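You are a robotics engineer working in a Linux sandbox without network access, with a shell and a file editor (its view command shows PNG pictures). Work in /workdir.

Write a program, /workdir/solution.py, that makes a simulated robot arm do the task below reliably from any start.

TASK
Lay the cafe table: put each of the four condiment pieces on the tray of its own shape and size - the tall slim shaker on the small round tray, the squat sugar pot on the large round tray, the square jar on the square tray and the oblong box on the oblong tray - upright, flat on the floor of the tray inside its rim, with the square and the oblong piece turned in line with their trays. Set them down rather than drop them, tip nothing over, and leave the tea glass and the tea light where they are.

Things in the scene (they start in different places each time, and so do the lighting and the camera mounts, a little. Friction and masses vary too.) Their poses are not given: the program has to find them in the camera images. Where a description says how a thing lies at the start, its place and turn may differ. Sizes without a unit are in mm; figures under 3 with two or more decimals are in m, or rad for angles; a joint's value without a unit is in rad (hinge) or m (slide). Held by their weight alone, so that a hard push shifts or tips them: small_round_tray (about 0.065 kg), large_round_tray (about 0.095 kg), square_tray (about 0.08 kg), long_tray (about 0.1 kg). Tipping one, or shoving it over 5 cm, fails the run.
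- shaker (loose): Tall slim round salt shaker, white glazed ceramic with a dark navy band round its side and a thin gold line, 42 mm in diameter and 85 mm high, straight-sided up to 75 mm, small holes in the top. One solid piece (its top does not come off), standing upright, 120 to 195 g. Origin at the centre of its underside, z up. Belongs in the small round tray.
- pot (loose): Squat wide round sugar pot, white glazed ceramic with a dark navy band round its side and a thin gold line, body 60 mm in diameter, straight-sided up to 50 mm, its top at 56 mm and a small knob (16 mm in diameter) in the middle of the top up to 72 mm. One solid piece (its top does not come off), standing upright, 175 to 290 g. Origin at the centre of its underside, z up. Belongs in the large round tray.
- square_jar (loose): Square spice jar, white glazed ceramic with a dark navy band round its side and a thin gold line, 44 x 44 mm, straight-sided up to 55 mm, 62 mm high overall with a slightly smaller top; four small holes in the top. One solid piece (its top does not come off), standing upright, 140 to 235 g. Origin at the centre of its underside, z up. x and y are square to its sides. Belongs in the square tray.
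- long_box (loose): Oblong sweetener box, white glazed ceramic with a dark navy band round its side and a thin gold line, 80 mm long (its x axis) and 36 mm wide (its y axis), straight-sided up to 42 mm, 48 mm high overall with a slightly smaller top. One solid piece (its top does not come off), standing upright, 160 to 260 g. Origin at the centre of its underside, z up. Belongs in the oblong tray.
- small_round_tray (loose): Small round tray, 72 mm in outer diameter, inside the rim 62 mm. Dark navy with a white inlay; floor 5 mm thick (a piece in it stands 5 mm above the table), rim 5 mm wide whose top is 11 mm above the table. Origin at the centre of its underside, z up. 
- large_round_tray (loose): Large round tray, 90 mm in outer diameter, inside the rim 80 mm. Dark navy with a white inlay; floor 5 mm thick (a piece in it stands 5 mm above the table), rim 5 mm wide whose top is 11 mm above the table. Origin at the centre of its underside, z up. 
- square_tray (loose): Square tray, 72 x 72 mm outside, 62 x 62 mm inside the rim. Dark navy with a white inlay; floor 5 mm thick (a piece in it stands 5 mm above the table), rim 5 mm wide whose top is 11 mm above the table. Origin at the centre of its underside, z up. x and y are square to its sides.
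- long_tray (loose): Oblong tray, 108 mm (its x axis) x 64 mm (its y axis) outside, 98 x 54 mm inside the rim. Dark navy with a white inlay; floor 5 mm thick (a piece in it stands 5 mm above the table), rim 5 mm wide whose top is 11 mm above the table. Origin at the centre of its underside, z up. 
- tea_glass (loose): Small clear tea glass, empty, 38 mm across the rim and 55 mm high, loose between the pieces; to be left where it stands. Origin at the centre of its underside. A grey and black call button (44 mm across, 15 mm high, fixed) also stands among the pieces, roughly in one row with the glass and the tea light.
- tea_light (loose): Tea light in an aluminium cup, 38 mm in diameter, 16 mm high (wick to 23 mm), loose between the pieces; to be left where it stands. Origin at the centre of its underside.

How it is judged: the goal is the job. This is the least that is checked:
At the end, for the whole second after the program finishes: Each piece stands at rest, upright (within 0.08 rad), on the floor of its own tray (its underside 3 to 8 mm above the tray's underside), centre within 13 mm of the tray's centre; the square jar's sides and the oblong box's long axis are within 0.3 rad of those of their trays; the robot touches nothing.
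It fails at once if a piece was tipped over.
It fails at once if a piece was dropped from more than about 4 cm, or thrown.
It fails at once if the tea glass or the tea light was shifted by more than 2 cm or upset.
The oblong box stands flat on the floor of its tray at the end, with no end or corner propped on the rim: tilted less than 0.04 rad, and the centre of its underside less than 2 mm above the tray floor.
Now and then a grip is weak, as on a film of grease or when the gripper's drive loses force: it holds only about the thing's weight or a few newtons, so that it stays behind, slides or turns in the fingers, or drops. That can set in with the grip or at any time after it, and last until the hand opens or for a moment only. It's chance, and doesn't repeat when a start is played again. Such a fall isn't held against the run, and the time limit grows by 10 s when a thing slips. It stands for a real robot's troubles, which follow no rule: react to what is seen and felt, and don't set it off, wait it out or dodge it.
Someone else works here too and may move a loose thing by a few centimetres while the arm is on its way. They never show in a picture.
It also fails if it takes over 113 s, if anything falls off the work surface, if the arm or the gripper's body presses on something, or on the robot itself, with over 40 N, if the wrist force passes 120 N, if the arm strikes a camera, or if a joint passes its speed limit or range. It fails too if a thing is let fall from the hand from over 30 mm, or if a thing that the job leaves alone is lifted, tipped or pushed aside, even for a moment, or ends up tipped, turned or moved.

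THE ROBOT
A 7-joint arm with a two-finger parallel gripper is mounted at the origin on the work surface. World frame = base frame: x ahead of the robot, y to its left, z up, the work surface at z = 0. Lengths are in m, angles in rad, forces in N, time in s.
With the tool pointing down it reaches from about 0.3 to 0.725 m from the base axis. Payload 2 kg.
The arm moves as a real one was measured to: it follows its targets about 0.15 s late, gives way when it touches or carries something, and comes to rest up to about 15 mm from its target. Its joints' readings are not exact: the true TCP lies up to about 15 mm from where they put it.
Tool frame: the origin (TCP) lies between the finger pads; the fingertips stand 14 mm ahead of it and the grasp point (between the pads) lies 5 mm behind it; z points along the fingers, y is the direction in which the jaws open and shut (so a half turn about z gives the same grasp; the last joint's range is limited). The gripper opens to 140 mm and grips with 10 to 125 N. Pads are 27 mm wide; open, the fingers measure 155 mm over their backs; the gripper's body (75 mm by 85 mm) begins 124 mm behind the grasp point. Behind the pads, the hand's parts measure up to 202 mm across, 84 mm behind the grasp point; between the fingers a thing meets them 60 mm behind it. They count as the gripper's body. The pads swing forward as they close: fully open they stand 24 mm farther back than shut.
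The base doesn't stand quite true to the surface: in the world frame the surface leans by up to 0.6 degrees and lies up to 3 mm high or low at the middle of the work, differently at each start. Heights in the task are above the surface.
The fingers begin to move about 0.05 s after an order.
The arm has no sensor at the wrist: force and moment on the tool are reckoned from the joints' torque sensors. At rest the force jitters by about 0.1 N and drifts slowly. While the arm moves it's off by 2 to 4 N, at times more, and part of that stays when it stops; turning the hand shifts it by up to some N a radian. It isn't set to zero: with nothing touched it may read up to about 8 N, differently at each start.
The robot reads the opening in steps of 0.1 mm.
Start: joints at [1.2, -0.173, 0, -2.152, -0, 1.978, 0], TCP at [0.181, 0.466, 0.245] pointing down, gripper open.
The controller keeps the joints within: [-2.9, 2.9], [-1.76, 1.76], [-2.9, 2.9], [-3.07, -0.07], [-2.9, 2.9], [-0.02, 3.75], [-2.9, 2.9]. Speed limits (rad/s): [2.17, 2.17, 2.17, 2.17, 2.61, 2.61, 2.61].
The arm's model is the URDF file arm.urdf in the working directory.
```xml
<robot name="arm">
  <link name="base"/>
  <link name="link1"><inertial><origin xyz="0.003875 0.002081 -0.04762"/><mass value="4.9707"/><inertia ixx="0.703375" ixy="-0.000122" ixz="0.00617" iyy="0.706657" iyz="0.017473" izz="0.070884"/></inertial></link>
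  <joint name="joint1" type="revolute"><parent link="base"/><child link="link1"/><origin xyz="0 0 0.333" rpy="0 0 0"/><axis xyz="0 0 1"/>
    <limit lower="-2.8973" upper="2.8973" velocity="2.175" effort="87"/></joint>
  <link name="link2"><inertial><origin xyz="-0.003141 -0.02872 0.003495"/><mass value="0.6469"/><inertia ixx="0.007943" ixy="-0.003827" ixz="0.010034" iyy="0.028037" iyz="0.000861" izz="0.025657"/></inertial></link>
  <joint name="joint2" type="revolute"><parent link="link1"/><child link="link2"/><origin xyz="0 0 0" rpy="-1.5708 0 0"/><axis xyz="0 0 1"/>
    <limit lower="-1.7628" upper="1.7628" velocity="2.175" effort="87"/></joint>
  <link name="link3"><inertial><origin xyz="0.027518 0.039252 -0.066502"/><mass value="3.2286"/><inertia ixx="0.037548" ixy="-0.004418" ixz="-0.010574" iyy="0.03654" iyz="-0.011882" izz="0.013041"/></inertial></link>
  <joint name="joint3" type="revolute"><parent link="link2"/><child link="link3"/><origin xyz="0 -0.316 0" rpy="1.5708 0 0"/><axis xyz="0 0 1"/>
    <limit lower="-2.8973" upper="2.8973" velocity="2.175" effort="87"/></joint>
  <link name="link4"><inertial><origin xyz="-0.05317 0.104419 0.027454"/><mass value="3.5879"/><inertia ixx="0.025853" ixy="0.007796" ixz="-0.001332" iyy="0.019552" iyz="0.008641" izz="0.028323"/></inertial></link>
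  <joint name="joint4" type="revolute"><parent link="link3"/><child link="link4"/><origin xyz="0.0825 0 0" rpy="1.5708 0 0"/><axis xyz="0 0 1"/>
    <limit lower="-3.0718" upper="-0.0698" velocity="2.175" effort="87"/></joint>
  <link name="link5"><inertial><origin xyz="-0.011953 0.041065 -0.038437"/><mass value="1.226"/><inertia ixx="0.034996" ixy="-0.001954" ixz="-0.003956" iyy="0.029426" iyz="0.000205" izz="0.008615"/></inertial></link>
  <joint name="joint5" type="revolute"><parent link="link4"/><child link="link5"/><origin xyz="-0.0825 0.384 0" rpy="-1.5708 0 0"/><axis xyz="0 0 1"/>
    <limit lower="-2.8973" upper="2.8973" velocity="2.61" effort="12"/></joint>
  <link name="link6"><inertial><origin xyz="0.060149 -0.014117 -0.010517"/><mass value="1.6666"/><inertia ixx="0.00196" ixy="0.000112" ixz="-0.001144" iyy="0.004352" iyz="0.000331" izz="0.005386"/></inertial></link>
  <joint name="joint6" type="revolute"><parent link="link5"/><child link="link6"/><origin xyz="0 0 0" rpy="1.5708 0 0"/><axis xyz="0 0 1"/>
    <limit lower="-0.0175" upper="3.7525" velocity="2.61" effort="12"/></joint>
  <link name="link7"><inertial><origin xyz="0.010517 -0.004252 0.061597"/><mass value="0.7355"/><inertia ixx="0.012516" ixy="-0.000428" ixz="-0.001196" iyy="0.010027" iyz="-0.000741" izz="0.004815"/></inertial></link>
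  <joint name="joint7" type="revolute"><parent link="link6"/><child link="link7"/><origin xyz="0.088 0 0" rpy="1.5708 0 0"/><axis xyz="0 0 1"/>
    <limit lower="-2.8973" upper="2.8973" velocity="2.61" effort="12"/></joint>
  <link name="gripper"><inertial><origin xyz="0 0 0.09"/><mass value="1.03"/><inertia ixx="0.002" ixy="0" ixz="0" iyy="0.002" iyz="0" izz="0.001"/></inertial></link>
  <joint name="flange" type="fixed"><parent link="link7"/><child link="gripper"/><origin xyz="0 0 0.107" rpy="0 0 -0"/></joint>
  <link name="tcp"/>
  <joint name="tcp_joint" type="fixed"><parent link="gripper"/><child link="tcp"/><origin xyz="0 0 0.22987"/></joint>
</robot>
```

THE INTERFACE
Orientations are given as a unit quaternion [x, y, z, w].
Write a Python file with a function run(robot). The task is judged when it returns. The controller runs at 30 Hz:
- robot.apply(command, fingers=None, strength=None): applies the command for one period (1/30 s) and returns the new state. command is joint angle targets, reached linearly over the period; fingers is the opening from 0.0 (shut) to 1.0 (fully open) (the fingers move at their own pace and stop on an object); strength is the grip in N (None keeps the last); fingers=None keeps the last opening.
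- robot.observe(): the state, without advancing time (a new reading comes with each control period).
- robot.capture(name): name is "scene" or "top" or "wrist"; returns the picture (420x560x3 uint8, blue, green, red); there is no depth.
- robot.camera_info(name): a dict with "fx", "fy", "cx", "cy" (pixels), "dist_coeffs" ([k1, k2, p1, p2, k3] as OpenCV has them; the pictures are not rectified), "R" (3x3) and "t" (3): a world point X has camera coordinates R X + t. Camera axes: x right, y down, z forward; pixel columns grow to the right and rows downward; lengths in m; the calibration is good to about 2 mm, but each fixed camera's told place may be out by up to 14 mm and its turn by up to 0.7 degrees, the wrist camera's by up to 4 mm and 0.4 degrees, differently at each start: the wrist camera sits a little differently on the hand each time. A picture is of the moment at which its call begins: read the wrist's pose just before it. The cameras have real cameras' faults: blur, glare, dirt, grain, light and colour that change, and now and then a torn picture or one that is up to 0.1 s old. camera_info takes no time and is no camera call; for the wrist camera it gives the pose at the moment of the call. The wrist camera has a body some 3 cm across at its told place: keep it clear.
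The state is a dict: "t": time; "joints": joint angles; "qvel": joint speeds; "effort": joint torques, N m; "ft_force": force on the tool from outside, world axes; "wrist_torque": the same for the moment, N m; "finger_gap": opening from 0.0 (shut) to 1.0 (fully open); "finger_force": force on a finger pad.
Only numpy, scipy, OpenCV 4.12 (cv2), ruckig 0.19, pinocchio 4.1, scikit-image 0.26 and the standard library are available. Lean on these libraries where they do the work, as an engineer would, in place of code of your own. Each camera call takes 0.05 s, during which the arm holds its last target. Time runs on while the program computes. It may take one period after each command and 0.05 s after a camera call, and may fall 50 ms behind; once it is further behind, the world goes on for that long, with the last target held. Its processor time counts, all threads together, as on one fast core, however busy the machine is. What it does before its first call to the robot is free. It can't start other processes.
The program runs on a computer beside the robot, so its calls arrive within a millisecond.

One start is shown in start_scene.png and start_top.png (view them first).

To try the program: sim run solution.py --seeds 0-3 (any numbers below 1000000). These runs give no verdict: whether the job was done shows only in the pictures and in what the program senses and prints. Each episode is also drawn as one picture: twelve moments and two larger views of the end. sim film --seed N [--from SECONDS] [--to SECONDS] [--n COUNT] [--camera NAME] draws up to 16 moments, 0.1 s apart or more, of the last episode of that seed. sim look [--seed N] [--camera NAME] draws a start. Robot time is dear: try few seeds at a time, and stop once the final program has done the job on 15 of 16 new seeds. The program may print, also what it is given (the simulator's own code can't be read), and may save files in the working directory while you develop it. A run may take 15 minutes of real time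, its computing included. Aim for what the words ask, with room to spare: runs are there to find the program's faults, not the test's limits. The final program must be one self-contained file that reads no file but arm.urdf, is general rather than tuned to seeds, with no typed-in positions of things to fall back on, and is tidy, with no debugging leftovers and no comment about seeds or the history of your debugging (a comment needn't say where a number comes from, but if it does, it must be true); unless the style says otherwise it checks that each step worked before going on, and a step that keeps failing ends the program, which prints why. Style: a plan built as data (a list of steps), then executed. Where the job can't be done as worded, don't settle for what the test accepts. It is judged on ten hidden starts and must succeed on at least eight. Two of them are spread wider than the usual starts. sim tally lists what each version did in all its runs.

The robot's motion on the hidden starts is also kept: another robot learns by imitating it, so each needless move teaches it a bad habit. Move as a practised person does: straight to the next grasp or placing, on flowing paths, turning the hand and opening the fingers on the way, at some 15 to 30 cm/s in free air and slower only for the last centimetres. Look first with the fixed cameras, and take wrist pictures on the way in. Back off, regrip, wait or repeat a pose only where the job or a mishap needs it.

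```bash
cd /workdir; ls -la; sim --help; nproc; python3 -c "import sys; print(sys.version)"
```

View /workdir/start_scene.png

View /workdir/start_top.png

```text
total 612
drwxr-xr-x  3 agent agent   4096 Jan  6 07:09 .
drwxr-xr-x 23 root  root    4096 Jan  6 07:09 ..
-rw-r--r--  1 agent agent   3564 Jan  1  1970 arm.urdf
drwxr-xr-x  2 agent agent   4096 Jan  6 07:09 pics
-rw-r--r--  1 agent agent 374400 Jan  1  1970 start_scene.png
-rw-r--r--  1 agent agent 229423 Jan  1  1970 start_top.png
usage: sim [-h] {run,look,film,tally} ...

positional arguments:
  {run,look,film,tally}

options:
  -h, --help            show this help message and exit
4
3.13.15 (main, Aug  5 2026, 12:25:43) [GCC 15.3.0]
```

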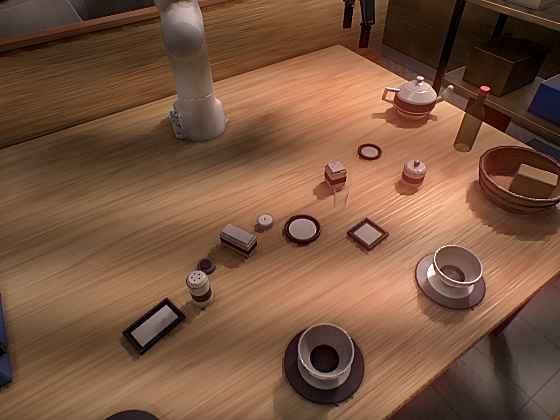

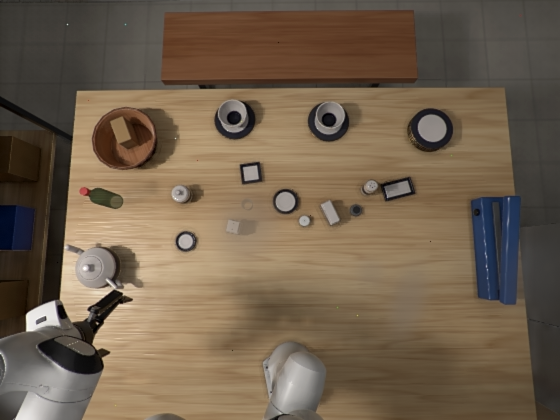

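```bash
cd /workdir; for c in run look film tally; do sim $c --help; done; ls pics; cat arm.urdf | head -5; which sim; python3 -c "import matplotlib" 
```

```text
usage: sim run [-h] [--seeds SEEDS] [--film] program

positional arguments:
  program

options:
  -h, --help     show this help message and exit
  --seeds SEEDS
  --film
usage: sim look [-h] [--seed SEED] [--camera CAMERA]

options:
  -h, --help       show this help message and exit
  --seed SEED
  --camera CAMERA
usage: sim film [-h] [--seed SEED] [--from START] [--to STOP] [--n N]
                [--camera CAMERA]

options:
  -h, --help       show this help message and exit
  --seed SEED
  --from START
  --to STOP
  --n N
  --camera CAMERA
usage: sim tally [-h] [program]

positional arguments:
  program

options:
  -h, --help  show this help message and exit
<robot name="arm">
  <link name="base"/>
  <link name="link1"><inertial><origin xyz="0.003875 0.002081 -0.04762"/><mass value="4.9707"/><inertia ixx="0.703375" ixy="-0.000122" ixz="0.00617" iyy="0.706657" iyz="0.017473" izz="0.070884"/></inertial></link>
  <joint name="joint1" type="revolute"><parent link="base"/><child link="link1"/><origin xyz="0 0 0.333" rpy="0 0 0"/><axis xyz="0 0 1"/>
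    <limit lower="-2.8973" upper="2.8973" velocity="2.175" effort="87"/></joint>
/bin/sim
Traceback (most recent call last):
  File "<string>", line 1, in <module>
    import matplotlib
ModuleNotFoundError: No module named 'matplotlib'
```

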